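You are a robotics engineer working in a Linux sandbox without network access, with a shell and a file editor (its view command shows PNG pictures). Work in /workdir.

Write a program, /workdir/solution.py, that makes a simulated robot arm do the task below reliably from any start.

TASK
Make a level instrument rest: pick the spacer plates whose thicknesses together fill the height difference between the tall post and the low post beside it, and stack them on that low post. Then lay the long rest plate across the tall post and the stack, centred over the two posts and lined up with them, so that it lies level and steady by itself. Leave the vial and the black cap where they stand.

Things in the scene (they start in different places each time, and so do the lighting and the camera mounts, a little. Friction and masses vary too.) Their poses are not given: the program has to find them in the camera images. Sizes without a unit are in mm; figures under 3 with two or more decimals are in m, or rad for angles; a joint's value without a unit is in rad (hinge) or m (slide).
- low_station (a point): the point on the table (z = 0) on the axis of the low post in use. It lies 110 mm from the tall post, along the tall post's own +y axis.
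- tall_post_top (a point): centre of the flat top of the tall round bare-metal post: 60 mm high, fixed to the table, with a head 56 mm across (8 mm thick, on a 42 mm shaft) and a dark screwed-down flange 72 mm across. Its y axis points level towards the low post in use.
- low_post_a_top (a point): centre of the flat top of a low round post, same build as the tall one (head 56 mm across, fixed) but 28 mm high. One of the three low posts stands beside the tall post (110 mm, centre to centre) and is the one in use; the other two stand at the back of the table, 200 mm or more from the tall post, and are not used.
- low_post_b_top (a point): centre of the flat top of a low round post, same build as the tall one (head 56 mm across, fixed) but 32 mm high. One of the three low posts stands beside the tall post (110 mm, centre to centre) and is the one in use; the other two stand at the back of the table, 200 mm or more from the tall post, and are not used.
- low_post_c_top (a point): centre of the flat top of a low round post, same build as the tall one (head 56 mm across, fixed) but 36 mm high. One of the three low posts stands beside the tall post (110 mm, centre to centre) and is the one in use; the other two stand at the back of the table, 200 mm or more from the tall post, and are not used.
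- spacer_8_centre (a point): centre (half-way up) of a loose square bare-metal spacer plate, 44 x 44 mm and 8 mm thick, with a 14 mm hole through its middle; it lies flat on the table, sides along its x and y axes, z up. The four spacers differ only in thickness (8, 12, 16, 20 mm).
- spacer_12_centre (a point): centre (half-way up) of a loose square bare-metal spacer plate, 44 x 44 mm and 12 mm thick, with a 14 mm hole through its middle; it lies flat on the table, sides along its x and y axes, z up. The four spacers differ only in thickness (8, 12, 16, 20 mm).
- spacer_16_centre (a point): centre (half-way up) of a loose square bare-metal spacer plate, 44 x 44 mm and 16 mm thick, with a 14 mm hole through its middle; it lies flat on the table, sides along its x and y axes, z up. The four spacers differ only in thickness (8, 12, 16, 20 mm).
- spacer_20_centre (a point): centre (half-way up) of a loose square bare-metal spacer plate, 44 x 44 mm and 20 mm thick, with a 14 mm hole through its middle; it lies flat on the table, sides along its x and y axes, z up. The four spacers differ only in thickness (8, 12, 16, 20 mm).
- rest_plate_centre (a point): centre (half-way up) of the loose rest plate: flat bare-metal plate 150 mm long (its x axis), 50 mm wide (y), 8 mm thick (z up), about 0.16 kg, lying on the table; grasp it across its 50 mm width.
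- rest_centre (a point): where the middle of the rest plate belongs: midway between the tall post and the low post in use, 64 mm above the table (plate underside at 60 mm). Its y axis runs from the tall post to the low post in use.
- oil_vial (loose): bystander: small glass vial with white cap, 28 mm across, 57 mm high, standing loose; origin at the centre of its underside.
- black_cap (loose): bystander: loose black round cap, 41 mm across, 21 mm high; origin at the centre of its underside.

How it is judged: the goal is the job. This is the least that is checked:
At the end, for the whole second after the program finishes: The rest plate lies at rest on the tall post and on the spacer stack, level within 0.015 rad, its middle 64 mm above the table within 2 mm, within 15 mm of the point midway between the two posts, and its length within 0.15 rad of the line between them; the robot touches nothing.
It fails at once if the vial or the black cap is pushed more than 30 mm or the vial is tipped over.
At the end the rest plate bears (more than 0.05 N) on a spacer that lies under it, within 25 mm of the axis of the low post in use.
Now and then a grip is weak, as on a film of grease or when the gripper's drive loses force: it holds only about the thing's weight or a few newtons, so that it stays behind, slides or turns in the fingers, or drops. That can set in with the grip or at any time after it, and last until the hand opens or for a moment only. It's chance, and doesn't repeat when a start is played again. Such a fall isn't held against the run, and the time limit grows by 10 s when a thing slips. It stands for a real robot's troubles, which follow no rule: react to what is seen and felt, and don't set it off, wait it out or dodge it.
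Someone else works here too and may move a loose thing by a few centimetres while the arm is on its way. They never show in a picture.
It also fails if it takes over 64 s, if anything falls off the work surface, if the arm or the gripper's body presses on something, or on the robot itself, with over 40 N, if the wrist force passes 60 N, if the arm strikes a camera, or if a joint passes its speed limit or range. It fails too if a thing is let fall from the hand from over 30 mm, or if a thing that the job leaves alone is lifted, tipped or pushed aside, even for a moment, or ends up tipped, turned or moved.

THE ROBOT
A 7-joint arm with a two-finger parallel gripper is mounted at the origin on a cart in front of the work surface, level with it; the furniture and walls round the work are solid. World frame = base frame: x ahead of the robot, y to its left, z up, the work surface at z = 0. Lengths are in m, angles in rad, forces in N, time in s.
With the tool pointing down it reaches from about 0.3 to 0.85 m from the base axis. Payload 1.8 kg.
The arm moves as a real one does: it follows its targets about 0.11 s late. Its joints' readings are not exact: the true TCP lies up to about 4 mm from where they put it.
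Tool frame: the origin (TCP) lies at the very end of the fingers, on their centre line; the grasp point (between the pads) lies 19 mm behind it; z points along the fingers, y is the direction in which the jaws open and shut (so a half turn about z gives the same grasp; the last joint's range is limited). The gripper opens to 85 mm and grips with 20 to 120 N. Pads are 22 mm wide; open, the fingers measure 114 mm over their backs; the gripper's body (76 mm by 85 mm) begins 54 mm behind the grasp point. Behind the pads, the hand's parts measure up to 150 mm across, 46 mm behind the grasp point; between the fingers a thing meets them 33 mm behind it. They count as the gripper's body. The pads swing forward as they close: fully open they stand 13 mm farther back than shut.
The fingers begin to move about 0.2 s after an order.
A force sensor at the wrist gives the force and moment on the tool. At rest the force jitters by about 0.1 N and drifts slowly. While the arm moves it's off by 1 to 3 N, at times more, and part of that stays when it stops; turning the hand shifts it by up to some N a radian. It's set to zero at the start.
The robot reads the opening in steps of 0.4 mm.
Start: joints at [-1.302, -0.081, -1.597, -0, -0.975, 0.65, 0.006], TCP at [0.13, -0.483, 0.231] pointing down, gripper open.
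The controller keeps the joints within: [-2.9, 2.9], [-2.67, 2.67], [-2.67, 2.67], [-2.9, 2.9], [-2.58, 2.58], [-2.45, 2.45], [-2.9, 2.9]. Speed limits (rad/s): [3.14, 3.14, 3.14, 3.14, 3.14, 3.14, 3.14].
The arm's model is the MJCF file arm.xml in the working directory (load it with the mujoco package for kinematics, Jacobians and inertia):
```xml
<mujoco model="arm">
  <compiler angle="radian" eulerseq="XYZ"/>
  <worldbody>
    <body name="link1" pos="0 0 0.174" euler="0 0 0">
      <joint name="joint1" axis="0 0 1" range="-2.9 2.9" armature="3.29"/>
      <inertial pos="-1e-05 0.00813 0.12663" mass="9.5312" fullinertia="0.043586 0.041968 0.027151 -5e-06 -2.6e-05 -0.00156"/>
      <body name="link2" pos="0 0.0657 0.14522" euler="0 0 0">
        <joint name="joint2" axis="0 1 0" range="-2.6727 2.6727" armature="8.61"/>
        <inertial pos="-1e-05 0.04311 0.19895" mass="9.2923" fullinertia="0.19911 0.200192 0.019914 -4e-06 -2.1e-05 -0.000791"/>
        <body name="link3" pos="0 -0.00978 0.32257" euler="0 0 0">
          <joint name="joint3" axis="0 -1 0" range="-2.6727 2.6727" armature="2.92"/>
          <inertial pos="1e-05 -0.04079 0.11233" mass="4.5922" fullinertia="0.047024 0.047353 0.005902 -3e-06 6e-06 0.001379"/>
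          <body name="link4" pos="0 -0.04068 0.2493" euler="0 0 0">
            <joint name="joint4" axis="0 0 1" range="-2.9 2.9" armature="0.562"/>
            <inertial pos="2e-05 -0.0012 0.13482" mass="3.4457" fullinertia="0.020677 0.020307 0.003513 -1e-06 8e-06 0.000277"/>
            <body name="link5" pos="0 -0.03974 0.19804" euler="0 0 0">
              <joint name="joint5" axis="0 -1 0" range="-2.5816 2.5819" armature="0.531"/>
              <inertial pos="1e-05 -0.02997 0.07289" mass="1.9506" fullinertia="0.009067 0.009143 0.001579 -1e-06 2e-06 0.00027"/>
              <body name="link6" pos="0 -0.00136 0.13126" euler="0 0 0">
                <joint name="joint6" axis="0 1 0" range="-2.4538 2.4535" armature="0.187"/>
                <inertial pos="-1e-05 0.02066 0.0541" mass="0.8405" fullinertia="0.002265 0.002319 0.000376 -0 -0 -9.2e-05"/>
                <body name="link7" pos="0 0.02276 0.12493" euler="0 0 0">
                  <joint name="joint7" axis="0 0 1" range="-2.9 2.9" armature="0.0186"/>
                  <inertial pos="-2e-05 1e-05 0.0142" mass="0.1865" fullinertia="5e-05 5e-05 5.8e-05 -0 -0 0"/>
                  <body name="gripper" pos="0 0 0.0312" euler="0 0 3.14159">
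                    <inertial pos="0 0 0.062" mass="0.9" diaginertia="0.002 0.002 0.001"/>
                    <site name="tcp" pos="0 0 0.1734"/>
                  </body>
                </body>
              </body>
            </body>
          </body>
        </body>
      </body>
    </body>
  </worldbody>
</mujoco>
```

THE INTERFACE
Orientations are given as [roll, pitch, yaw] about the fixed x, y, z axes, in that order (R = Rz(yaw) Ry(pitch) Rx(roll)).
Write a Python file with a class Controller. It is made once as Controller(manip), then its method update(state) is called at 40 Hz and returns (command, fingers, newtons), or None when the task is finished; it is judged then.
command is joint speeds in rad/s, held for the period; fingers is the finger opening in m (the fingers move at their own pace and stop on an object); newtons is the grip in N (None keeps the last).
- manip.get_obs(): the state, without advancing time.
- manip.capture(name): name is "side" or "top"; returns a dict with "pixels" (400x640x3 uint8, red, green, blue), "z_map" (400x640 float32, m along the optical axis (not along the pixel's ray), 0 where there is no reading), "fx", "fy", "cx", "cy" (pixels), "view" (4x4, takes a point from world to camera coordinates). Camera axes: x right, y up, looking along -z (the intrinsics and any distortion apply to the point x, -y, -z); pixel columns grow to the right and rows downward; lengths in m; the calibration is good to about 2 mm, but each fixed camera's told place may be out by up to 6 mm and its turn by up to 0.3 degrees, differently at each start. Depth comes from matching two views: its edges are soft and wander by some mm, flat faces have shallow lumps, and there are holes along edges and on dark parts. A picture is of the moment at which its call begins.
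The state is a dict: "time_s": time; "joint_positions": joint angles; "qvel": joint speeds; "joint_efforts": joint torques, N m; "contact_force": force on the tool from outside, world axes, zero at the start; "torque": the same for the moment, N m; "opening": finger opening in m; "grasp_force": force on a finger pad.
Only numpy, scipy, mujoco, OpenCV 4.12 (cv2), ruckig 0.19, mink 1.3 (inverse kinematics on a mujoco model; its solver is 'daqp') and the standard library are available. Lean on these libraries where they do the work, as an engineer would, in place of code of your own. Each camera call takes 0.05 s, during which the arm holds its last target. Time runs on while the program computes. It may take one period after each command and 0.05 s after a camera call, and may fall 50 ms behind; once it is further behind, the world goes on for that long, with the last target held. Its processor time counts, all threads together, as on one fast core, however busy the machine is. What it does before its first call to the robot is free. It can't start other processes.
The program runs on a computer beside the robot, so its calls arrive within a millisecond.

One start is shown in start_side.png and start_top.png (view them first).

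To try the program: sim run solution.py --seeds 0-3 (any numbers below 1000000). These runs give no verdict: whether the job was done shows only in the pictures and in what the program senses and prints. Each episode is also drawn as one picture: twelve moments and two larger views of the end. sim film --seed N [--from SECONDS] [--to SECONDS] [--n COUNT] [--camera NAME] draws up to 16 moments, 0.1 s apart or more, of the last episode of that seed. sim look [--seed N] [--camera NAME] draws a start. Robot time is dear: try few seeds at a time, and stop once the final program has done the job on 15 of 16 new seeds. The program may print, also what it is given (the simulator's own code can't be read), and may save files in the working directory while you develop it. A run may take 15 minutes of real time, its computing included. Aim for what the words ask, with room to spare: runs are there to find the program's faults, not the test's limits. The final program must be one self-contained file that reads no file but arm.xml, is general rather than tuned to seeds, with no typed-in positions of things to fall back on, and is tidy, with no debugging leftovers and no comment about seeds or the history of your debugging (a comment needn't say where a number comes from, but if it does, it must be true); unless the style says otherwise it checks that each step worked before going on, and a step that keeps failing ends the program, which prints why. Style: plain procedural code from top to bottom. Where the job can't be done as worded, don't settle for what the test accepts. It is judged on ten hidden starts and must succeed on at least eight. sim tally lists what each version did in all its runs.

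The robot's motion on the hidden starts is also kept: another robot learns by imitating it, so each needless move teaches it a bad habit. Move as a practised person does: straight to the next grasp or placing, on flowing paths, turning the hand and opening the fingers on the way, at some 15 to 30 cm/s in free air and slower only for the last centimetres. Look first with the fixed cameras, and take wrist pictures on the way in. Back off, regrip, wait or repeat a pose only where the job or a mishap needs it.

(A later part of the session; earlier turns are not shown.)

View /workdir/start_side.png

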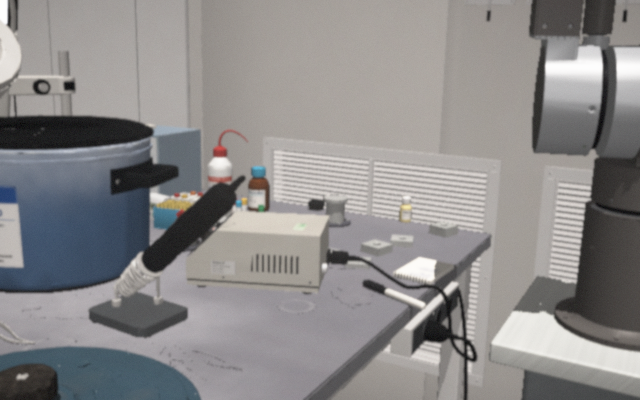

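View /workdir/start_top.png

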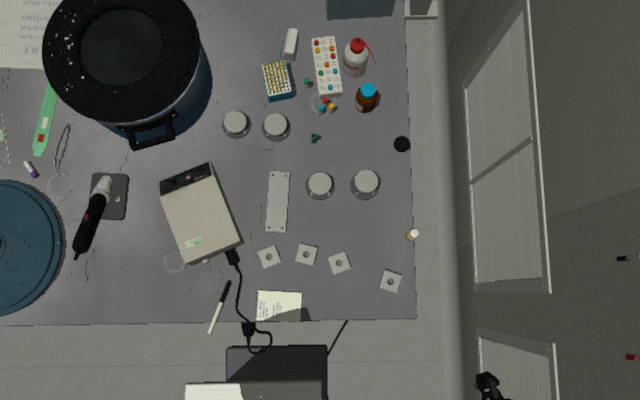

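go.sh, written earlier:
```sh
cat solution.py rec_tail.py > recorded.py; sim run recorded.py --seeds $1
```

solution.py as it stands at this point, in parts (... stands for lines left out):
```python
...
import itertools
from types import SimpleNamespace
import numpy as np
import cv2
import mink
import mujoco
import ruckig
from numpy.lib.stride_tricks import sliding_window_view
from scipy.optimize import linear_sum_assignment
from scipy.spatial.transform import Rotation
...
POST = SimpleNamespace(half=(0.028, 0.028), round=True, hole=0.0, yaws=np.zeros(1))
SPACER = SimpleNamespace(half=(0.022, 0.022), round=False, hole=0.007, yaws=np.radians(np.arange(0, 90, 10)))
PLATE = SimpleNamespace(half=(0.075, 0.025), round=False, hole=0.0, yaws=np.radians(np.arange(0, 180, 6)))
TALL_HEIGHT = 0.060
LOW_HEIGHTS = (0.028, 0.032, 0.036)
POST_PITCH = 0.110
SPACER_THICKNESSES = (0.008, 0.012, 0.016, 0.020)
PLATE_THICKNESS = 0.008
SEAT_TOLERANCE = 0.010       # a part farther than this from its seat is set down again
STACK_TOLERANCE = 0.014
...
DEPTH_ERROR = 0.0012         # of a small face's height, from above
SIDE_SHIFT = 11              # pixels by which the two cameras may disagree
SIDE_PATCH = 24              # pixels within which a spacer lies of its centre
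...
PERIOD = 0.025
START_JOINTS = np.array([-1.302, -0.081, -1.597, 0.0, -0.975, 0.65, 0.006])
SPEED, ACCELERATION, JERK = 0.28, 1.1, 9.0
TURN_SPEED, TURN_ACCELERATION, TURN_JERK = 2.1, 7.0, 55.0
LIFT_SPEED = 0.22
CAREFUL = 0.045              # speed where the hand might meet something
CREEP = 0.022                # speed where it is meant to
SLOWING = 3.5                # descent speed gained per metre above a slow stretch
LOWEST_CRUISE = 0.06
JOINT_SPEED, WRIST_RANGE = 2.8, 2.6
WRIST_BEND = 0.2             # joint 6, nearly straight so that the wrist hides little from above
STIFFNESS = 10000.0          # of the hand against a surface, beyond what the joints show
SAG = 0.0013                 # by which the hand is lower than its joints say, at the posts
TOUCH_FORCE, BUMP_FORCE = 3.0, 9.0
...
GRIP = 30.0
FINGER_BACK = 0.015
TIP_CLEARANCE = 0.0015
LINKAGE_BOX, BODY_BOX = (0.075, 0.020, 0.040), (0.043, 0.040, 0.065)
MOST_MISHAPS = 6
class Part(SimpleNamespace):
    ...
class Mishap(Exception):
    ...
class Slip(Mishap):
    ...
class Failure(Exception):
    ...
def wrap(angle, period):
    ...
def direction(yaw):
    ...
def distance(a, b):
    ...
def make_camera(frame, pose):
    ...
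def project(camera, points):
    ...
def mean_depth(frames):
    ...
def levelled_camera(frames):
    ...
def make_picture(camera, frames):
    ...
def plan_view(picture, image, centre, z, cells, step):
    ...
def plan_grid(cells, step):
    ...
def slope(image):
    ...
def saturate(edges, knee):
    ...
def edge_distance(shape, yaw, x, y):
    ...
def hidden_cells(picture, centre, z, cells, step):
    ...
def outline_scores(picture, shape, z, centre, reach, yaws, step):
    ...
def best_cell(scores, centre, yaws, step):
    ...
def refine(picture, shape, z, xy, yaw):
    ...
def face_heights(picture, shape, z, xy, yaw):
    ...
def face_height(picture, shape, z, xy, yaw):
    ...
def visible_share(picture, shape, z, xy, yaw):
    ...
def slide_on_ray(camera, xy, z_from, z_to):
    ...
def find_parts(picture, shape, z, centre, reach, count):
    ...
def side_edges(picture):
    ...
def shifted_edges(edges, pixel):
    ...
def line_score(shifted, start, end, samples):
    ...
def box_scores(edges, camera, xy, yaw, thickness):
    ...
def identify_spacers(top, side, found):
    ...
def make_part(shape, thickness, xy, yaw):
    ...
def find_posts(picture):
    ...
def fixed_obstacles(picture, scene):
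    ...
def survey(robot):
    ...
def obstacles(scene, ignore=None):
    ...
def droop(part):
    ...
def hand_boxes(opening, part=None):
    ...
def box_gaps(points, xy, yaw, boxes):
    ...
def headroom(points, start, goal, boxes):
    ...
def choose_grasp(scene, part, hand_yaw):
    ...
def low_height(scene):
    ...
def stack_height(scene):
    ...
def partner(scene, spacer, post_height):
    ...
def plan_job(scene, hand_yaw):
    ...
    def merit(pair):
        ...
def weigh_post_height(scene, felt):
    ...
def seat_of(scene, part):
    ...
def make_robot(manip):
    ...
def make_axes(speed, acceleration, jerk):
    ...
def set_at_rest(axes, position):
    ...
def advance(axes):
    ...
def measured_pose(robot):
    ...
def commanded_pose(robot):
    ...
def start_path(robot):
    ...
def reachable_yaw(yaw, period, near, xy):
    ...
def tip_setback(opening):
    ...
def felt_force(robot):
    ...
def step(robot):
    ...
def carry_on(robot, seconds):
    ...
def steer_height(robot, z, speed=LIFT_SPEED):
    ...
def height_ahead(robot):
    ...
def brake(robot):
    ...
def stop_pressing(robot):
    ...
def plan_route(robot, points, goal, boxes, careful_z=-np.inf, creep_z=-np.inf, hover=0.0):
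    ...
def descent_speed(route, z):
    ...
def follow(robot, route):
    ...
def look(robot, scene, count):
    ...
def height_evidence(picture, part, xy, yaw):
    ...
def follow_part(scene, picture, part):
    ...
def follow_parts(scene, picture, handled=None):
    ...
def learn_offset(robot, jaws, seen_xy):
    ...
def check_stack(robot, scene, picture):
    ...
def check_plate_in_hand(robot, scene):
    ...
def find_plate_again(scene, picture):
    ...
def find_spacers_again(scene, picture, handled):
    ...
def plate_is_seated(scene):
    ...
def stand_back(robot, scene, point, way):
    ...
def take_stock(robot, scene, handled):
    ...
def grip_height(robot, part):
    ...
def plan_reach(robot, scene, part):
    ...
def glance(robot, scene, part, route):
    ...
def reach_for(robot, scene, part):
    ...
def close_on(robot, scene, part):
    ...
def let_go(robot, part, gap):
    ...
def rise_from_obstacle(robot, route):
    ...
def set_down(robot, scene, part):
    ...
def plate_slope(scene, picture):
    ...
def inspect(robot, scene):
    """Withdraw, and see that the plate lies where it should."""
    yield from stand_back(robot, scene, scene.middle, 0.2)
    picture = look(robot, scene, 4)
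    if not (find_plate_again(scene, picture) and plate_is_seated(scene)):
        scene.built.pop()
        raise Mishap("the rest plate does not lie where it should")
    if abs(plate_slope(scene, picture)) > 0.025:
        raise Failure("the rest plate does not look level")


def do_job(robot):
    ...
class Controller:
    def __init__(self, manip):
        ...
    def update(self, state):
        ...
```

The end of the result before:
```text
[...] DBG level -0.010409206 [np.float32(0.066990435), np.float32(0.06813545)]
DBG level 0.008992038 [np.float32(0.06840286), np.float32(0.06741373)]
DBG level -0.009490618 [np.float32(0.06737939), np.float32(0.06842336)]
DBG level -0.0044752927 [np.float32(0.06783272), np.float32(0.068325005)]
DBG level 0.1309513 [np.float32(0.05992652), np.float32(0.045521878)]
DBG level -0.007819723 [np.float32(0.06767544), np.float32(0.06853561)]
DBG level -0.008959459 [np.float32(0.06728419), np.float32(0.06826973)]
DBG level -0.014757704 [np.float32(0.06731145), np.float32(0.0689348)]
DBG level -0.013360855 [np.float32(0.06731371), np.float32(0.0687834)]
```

```bash
cd /workdir; sed -i 's/picture)) > 0.025/picture)) > 0.027/' solution.py; rm -rf old rec/*; for s in 3 9 11; do sh go.sh $s | grep -v drawn; done; sh go.sh 14-17| grep -v drawn
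```

```text
seed 3: ran (33.15 s, 1.57 s of it while the program computed)
  peaks (forces smoothed over 0.04 s; joint_speed as a share of its limit): {'wrist_N': 16.53, 'joint_speed': 0.55}; upsets: ['rest_plate was moved 25 mm at 2.3 s']
  printed:
    DBG 0.032 [-11.5  -1.1 -13.1] [('20 mm spacer', array([ 0.423, -0.113])), ('8 mm spacer', array([ 0.429, -0.328])), ('rest plate', array([ 0.605, -0.036]))]
    The rest plate has been moved by 25 mm.
    DBG 20 mm spacer set down -0.7 mm
    DBG stack 0.7102940082550049 [ 0.007 -0.003] -0.004277511358261113
    DBG 8 mm spacer set down -0.4 mm
    DBG stack 0.6437480449676514 [ 0.001 -0.001] -0.003989977240562437
    At 12.3 s the hand met something on the way to the rest plate.
    DBG plate 0.7991157174110413 0.006801092065870762 -0.034124877 [0.0192 0.2469] -1.5577298416880831
    At 15.6 s the hand met something on the way to the rest plate.
    DBG plate 0.7925065755844116 0.0066759311594069 -0.024843475 [0.0192 0.2469] -1.5577298416880831
    At 18.9 s the hand met something on the way to the rest plate.
    DBG plate 0.7831369638442993 0.0066247787326574326 -0.024116248 [0.0192 0.2469] -1.5577298416880831
    At 22.1 s the hand met something on the way to the rest plate.
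    DBG plate 0.7948881387710571 0.00724211148917675 -0.011228617 [0.0191 0.2468] -1.5577298416880831
    At 25.3 s the hand met something on the way to the rest plate.
    DBG plate 0.7804573178291321 0.006620208732783794 -0.044041596 [0.0192 0.2469] -1.5577298416880831
    At 28.5 s the hand met something on the way to the rest plate.
    DBG plate 0.7905124425888062 0.006847902201116085 -0.020821761 [0.0192 0.2469] -1.5577298416880831
    At 31.8 s the hand met something on the way to the rest plate.
    Stopped: 7 things have gone wrong; the last: the hand met something on the way to the rest plate.
    REC rec/1535267.pkl offset [-6.9 -0.3] table_z 0.002306383388742058
1 run
seed 9: ran (17.75 s, 0.23 s of it while the program computed)
  peaks (forces smoothed over 0.04 s; joint_speed as a share of its limit): {'wrist_N': 13.95, 'joint_speed': 0.54}; upsets: ['rest_plate was moved 22 mm at 4.8 s']
  printed:
    DBG 0.036 [-24.2  -5.6  -2. ] [('16 mm spacer', array([ 0.413, -0.209])), ('8 mm spacer', array([ 0.456, -0.027])), ('rest plate', array([ 0.602, -0.037]))]
    The rest plate has been moved by 21 mm.
    DBG 16 mm spacer set down 0.3 mm
    DBG stack 0.7909238338470459 [0.013 0.002] -0.0034333382248878455
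    DBG 8 mm spacer set down 0.1 mm
    DBG stack 0.6366609334945679 [-0.001 -0.004] -0.00209034740924835
    DBG inhand 0.34113621711730957 0.38926174496644295 [0.001 0.003]
    DBG rest plate set down 0.3 mm
    DBG plate 0.7868402600288391 0.06841327250003815 -0.020284368 [-0.0021 -0.005 ] 0.013319301342360035
    DBG level -0.0008157708 [np.float32(0.06906456), np.float32(0.06915429)]
    The rest is built.
    REC rec/1500821.pkl offset [-13.6  -5.2] table_z 0.002086164916861118
1 run
seed 11: stopped at 16.13 s: the program stopped with an error, or used up its computing time (16.13 s, 0.23 s of it while the program computed)
  peaks (forces smoothed over 0.04 s; joint_speed as a share of its limit): {'wrist_N': 14.36, 'joint_speed': 0.78}
  printed:
    Traceback (most recent call last):
      File "/workdir/recorded.py", line 996, in update
        r = super().update(st); rb = s.robot
      File "/workdir/recorded.py", line 982, in update
        return next(self.job, None)
      File "/workdir/recorded.py", line 959, in do_job
        yield from inspect(robot, scene)
      File "/workdir/recorded.py", line 936, in inspect
        yield from stand_back(robot, scene, scene.middle, 0.2)
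      File "/workdir/recorded.py", line 769, in stand_back
        yield from follow(robot, route)
      File "/workdir/recorded.py", line 617, in follow
        flat_time = yield from step(robot)
                    ^^^^^^^^^^^^^^^^^^^^^^
      File "/workdir/recorded.py", line 528, in step
        time_left = advance(robot.flat)
      File "/workdir/recorded.py", line 483, in advance
        ruckig.Ruckig(count).calculate(axes, trajectory)
        ~~~~~~~~~~~~~~~~~~~~~~~~~~~~~~^^^^^^^^^^^^^^^^^^
    ruckig.RuckigError: 
    [ruckig] error in step 2 in dof: 0 for t sync: 0.061594 input: 
    inp.synchronization = Synchronization.Phase
    inp.current_position = [0.4114536350474046, -0.3381277594021951, -0.2793021637209054]
    inp.current_velocity = [-0.01707210277928654, -0.01707210277928693, 5.927216865894178e-19]
    inp.current_acceleration = [0.5543445228620536, 0.5543445228620598, 0]
    inp.target_position = [0.4111031229485365, -0.3384782715010631, -0.2793021637209054]
    inp.target_velocity = [0, 0, 0]
    inp.target_acceleration = [0, 0, 0]
    inp.max_velocity = [0.2496541212509306, 0.2496541212509306, 2.1]
    inp.max_acceleration = [1.1, 1.1, 7]
    inp.max_jerk = [9, 9, 55]
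    inp.max_position = [inf, inf, inf]
    inp.min_position = [-inf, -inf, -inf]
    
    DBG 0.036 [-18.2  -6.1  -4. ] [('16 mm spacer', array([ 0.437, -0.229])), ('8 mm spacer', array([ 0.452, -0.041])), ('rest plate', array([ 0.588, -0.061]))]
    DBG 16 mm spacer set down -0.5 mm
    DBG stack 0.8032686114311218 [0.001 0.001] -0.001897438287734983
    DBG 8 mm spacer set down 1.3 mm
    DBG stack 0.7965606451034546 [0. 0.] -0.003788912147283552
    DBG inhand 0.3573448359966278 0.3717105263157895 [0.001 0.001]
    DBG rest plate set down 0.1 mm
1 run
seed 14: stopped at 9.36 s: the program stopped with an error, or used up its computing time (9.36 s, 0.23 s of it while the program computed)
  peaks (forces smoothed over 0.04 s; joint_speed as a share of its limit): {'wrist_N': 12.44, 'joint_speed': 0.33}
  printed:
    Traceback (most recent call last):
      File "/workdir/recorded.py", line 996, in update
        r = super().update(st); rb = s.robot
      File "/workdir/recorded.py", line 982, in update
        return next(self.job, None)
      File "/workdir/recorded.py", line 957, in do_job
        yield from set_down(robot, scene, part)
      File "/workdir/recorded.py", line 896, in set_down
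        yield from follow(robot, route)
      File "/workdir/recorded.py", line 617, in follow
        flat_time = yield from step(robot)
                    ^^^^^^^^^^^^^^^^^^^^^^
      File "/workdir/recorded.py", line 528, in step
        time_left = advance(robot.flat)
      File "/workdir/recorded.py", line 483, in advance
        ruckig.Ruckig(count).calculate(axes, trajectory)
        ~~~~~~~~~~~~~~~~~~~~~~~~~~~~~~^^^^^^^^^^^^^^^^^^
    ruckig.RuckigError: 
    [ruckig] error in step 2 in dof: 0 for t sync: 0.113186 input: 
    inp.synchronization = Synchronization.Phase
    inp.current_position = [0.5796139588298712, -0.1967296611402571, -2.911717204802541]
    inp.current_velocity = [0.05764941130081503, 0.03447040507436124, -0.1353043314180821]
    inp.current_acceleration = [-1.018670409609836, -0.1051912231187937, 0]
    inp.target_position = [0.5817889865862996, -0.1949467359718178, -2.920320722860919]
    inp.target_velocity = [0, 0, 0]
    inp.target_acceleration = [0, 0, 0]
    inp.max_velocity = [0.2758740909179037, 0.2758740909179037, 2.1]
    inp.max_acceleration = [1.1, 1.1, 7]
    inp.max_jerk = [9, 9, 55]
    inp.max_position = [inf, inf, inf]
    inp.min_position = [-inf, -inf, -inf]
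    
    DBG 0.032 [-22.7  -4.9 -17.8] [('16 mm spacer', array([ 0.431, -0.118])), ('12 mm spacer', array([ 0.438, -0.22 ])), ('rest plate', array([ 0.618, -0.034]))]
    DBG 16 mm spacer set down 0.0 mm
    DBG stack 0.7277352809906006 [ 0.006 -0.001] -0.002169195145368577
seed 15: ran (18.42 s, 0.24 s of it while the program computed)
  peaks (forces smoothed over 0.04 s; joint_speed as a share of its limit): {'wrist_N': 14.18, 'joint_speed': 0.77}
  printed:
    DBG 0.028 [ -0.4  -7.8 -26.4] [('20 mm spacer', array([ 0.432, -0.112])), ('12 mm spacer', array([ 0.42 , -0.208])), ('rest plate', array([ 0.576, -0.058]))]
    DBG 20 mm spacer set down 1.0 mm
    DBG stack 0.8229241967201233 [0.007 0.003] -0.0021665613651275645
    DBG 12 mm spacer set down 0.1 mm
    DBG inhand 0.34087634086608887 0.37 [0.001 0.002]
    DBG rest plate set down -0.4 mm
    DBG plate 0.89115309715271 0.0675429254770279 0.0063048108 [0.0001 0.004 ] 0.005289517749657469
    DBG level -0.005214594 [np.float32(0.06833324), np.float32(0.06890684)]
    The rest is built.
    REC rec/1489617.pkl offset [-6.  -0.4] table_z 0.00228840842729054
seed 16: stopped at 7.68 s: the program stopped with an error, or used up its computing time (7.68 s, 0.23 s of it while the program computed)
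  peaks (forces smoothed over 0.04 s; joint_speed as a share of its limit): {'wrist_N': 12.47, 'joint_speed': 0.32}; upsets: ['rest_plate was moved 20 mm at 4.6 s']
  printed:
    Traceback (most recent call last):
      File "/workdir/recorded.py", line 996, in update
        r = super().update(st); rb = s.robot
      File "/workdir/recorded.py", line 982, in update
        return next(self.job, None)
      File "/workdir/recorded.py", line 955, in do_job
        yield from reach_for(robot, scene, part)
      File "/workdir/recorded.py", line 822, in reach_for
        yield from follow(robot, route)
      File "/workdir/recorded.py", line 617, in follow
        flat_time = yield from step(robot)
                    ^^^^^^^^^^^^^^^^^^^^^^
      File "/workdir/recorded.py", line 528, in step
        time_left = advance(robot.flat)
      File "/workdir/recorded.py", line 483, in advance
        ruckig.Ruckig(count).calculate(axes, trajectory)
        ~~~~~~~~~~~~~~~~~~~~~~~~~~~~~~^^^^^^^^^^^^^^^^^^
    ruckig.RuckigError: 
    [ruckig] error in step 2 in dof: 2 for t sync: 0.000000 input: 
    inp.synchronization = Synchronization.Phase
    inp.current_position = [0.4068528586035674, -0.2261478165960188, -3.289945640009285]
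    inp.current_velocity = [7.515363575792545e-19, -2.710505431213761e-20, 1.665867717783584e-12]
    inp.current_acceleration = [1.214306433183765e-17, 0, -6.690733957606773e-11]
    inp.target_position = [0.4068528586035674, -0.2261478165960188, -3.289945640009311]
    inp.target_velocity = [0, 0, 0]
    inp.target_acceleration = [0, 0, 0]
    inp.max_velocity = [0.2763623839580336, 0.2763623839580336, 2.1]
    inp.max_acceleration = [1.1, 1.1, 7]
    inp.max_jerk = [9, 9, 55]
    inp.max_position = [inf, inf, inf]
    inp.min_position = [-inf, -inf, -inf]
    
    DBG 0.028 [ -5.9  -6.9 -23.3] [('20 mm spacer', array([ 0.424, -0.305])), ('12 mm spacer', array([ 0.407, -0.226])), ('rest plate', array([ 0.6 , -0.04]))]
    The rest plate has been moved by 21 mm.
    DBG 20 mm spacer set down -0.5 mm
    DBG stack 0.7913283705711365 [ 0.001 -0.001] -0.0006225700974464426
seed 17: ran (18.23 s, 0.28 s of it while the program computed)
  peaks (forces smoothed over 0.04 s; joint_speed as a share of its limit): {'wrist_N': 11.04, 'joint_speed': 0.75}
  printed:
    DBG 0.036 [-31.  -14.5  -2.2] [('16 mm spacer', array([ 0.415, -0.332])), ('8 mm spacer', array([ 0.432, -0.037])), ('rest plate', array([ 0.594, -0.056]))]
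    DBG 16 mm spacer set down -0.6 mm
    DBG stack 0.7195336818695068 [0.    0.002] -0.002133223086595533
    DBG 8 mm spacer set down -3.1 mm
    DBG stack 0.7202953696250916 [ 0.    -0.002] -0.0019264979660510995
    DBG inhand 0.33288341760635376 0.40753424657534243 [0.    0.003]
    DBG rest plate set down 0.3 mm
    DBG plate 0.8062209486961365 0.06675609946250916 -0.007647211 [0.0002 0.0009] 0.01024051061539688
    DBG level -0.0017474998 [np.float32(0.06727715), np.float32(0.06746937)]
    The rest is built.
    REC rec/1449767.pkl offset [ 1.2 -3.3] table_z 0.0027233654093939555
4 run
```

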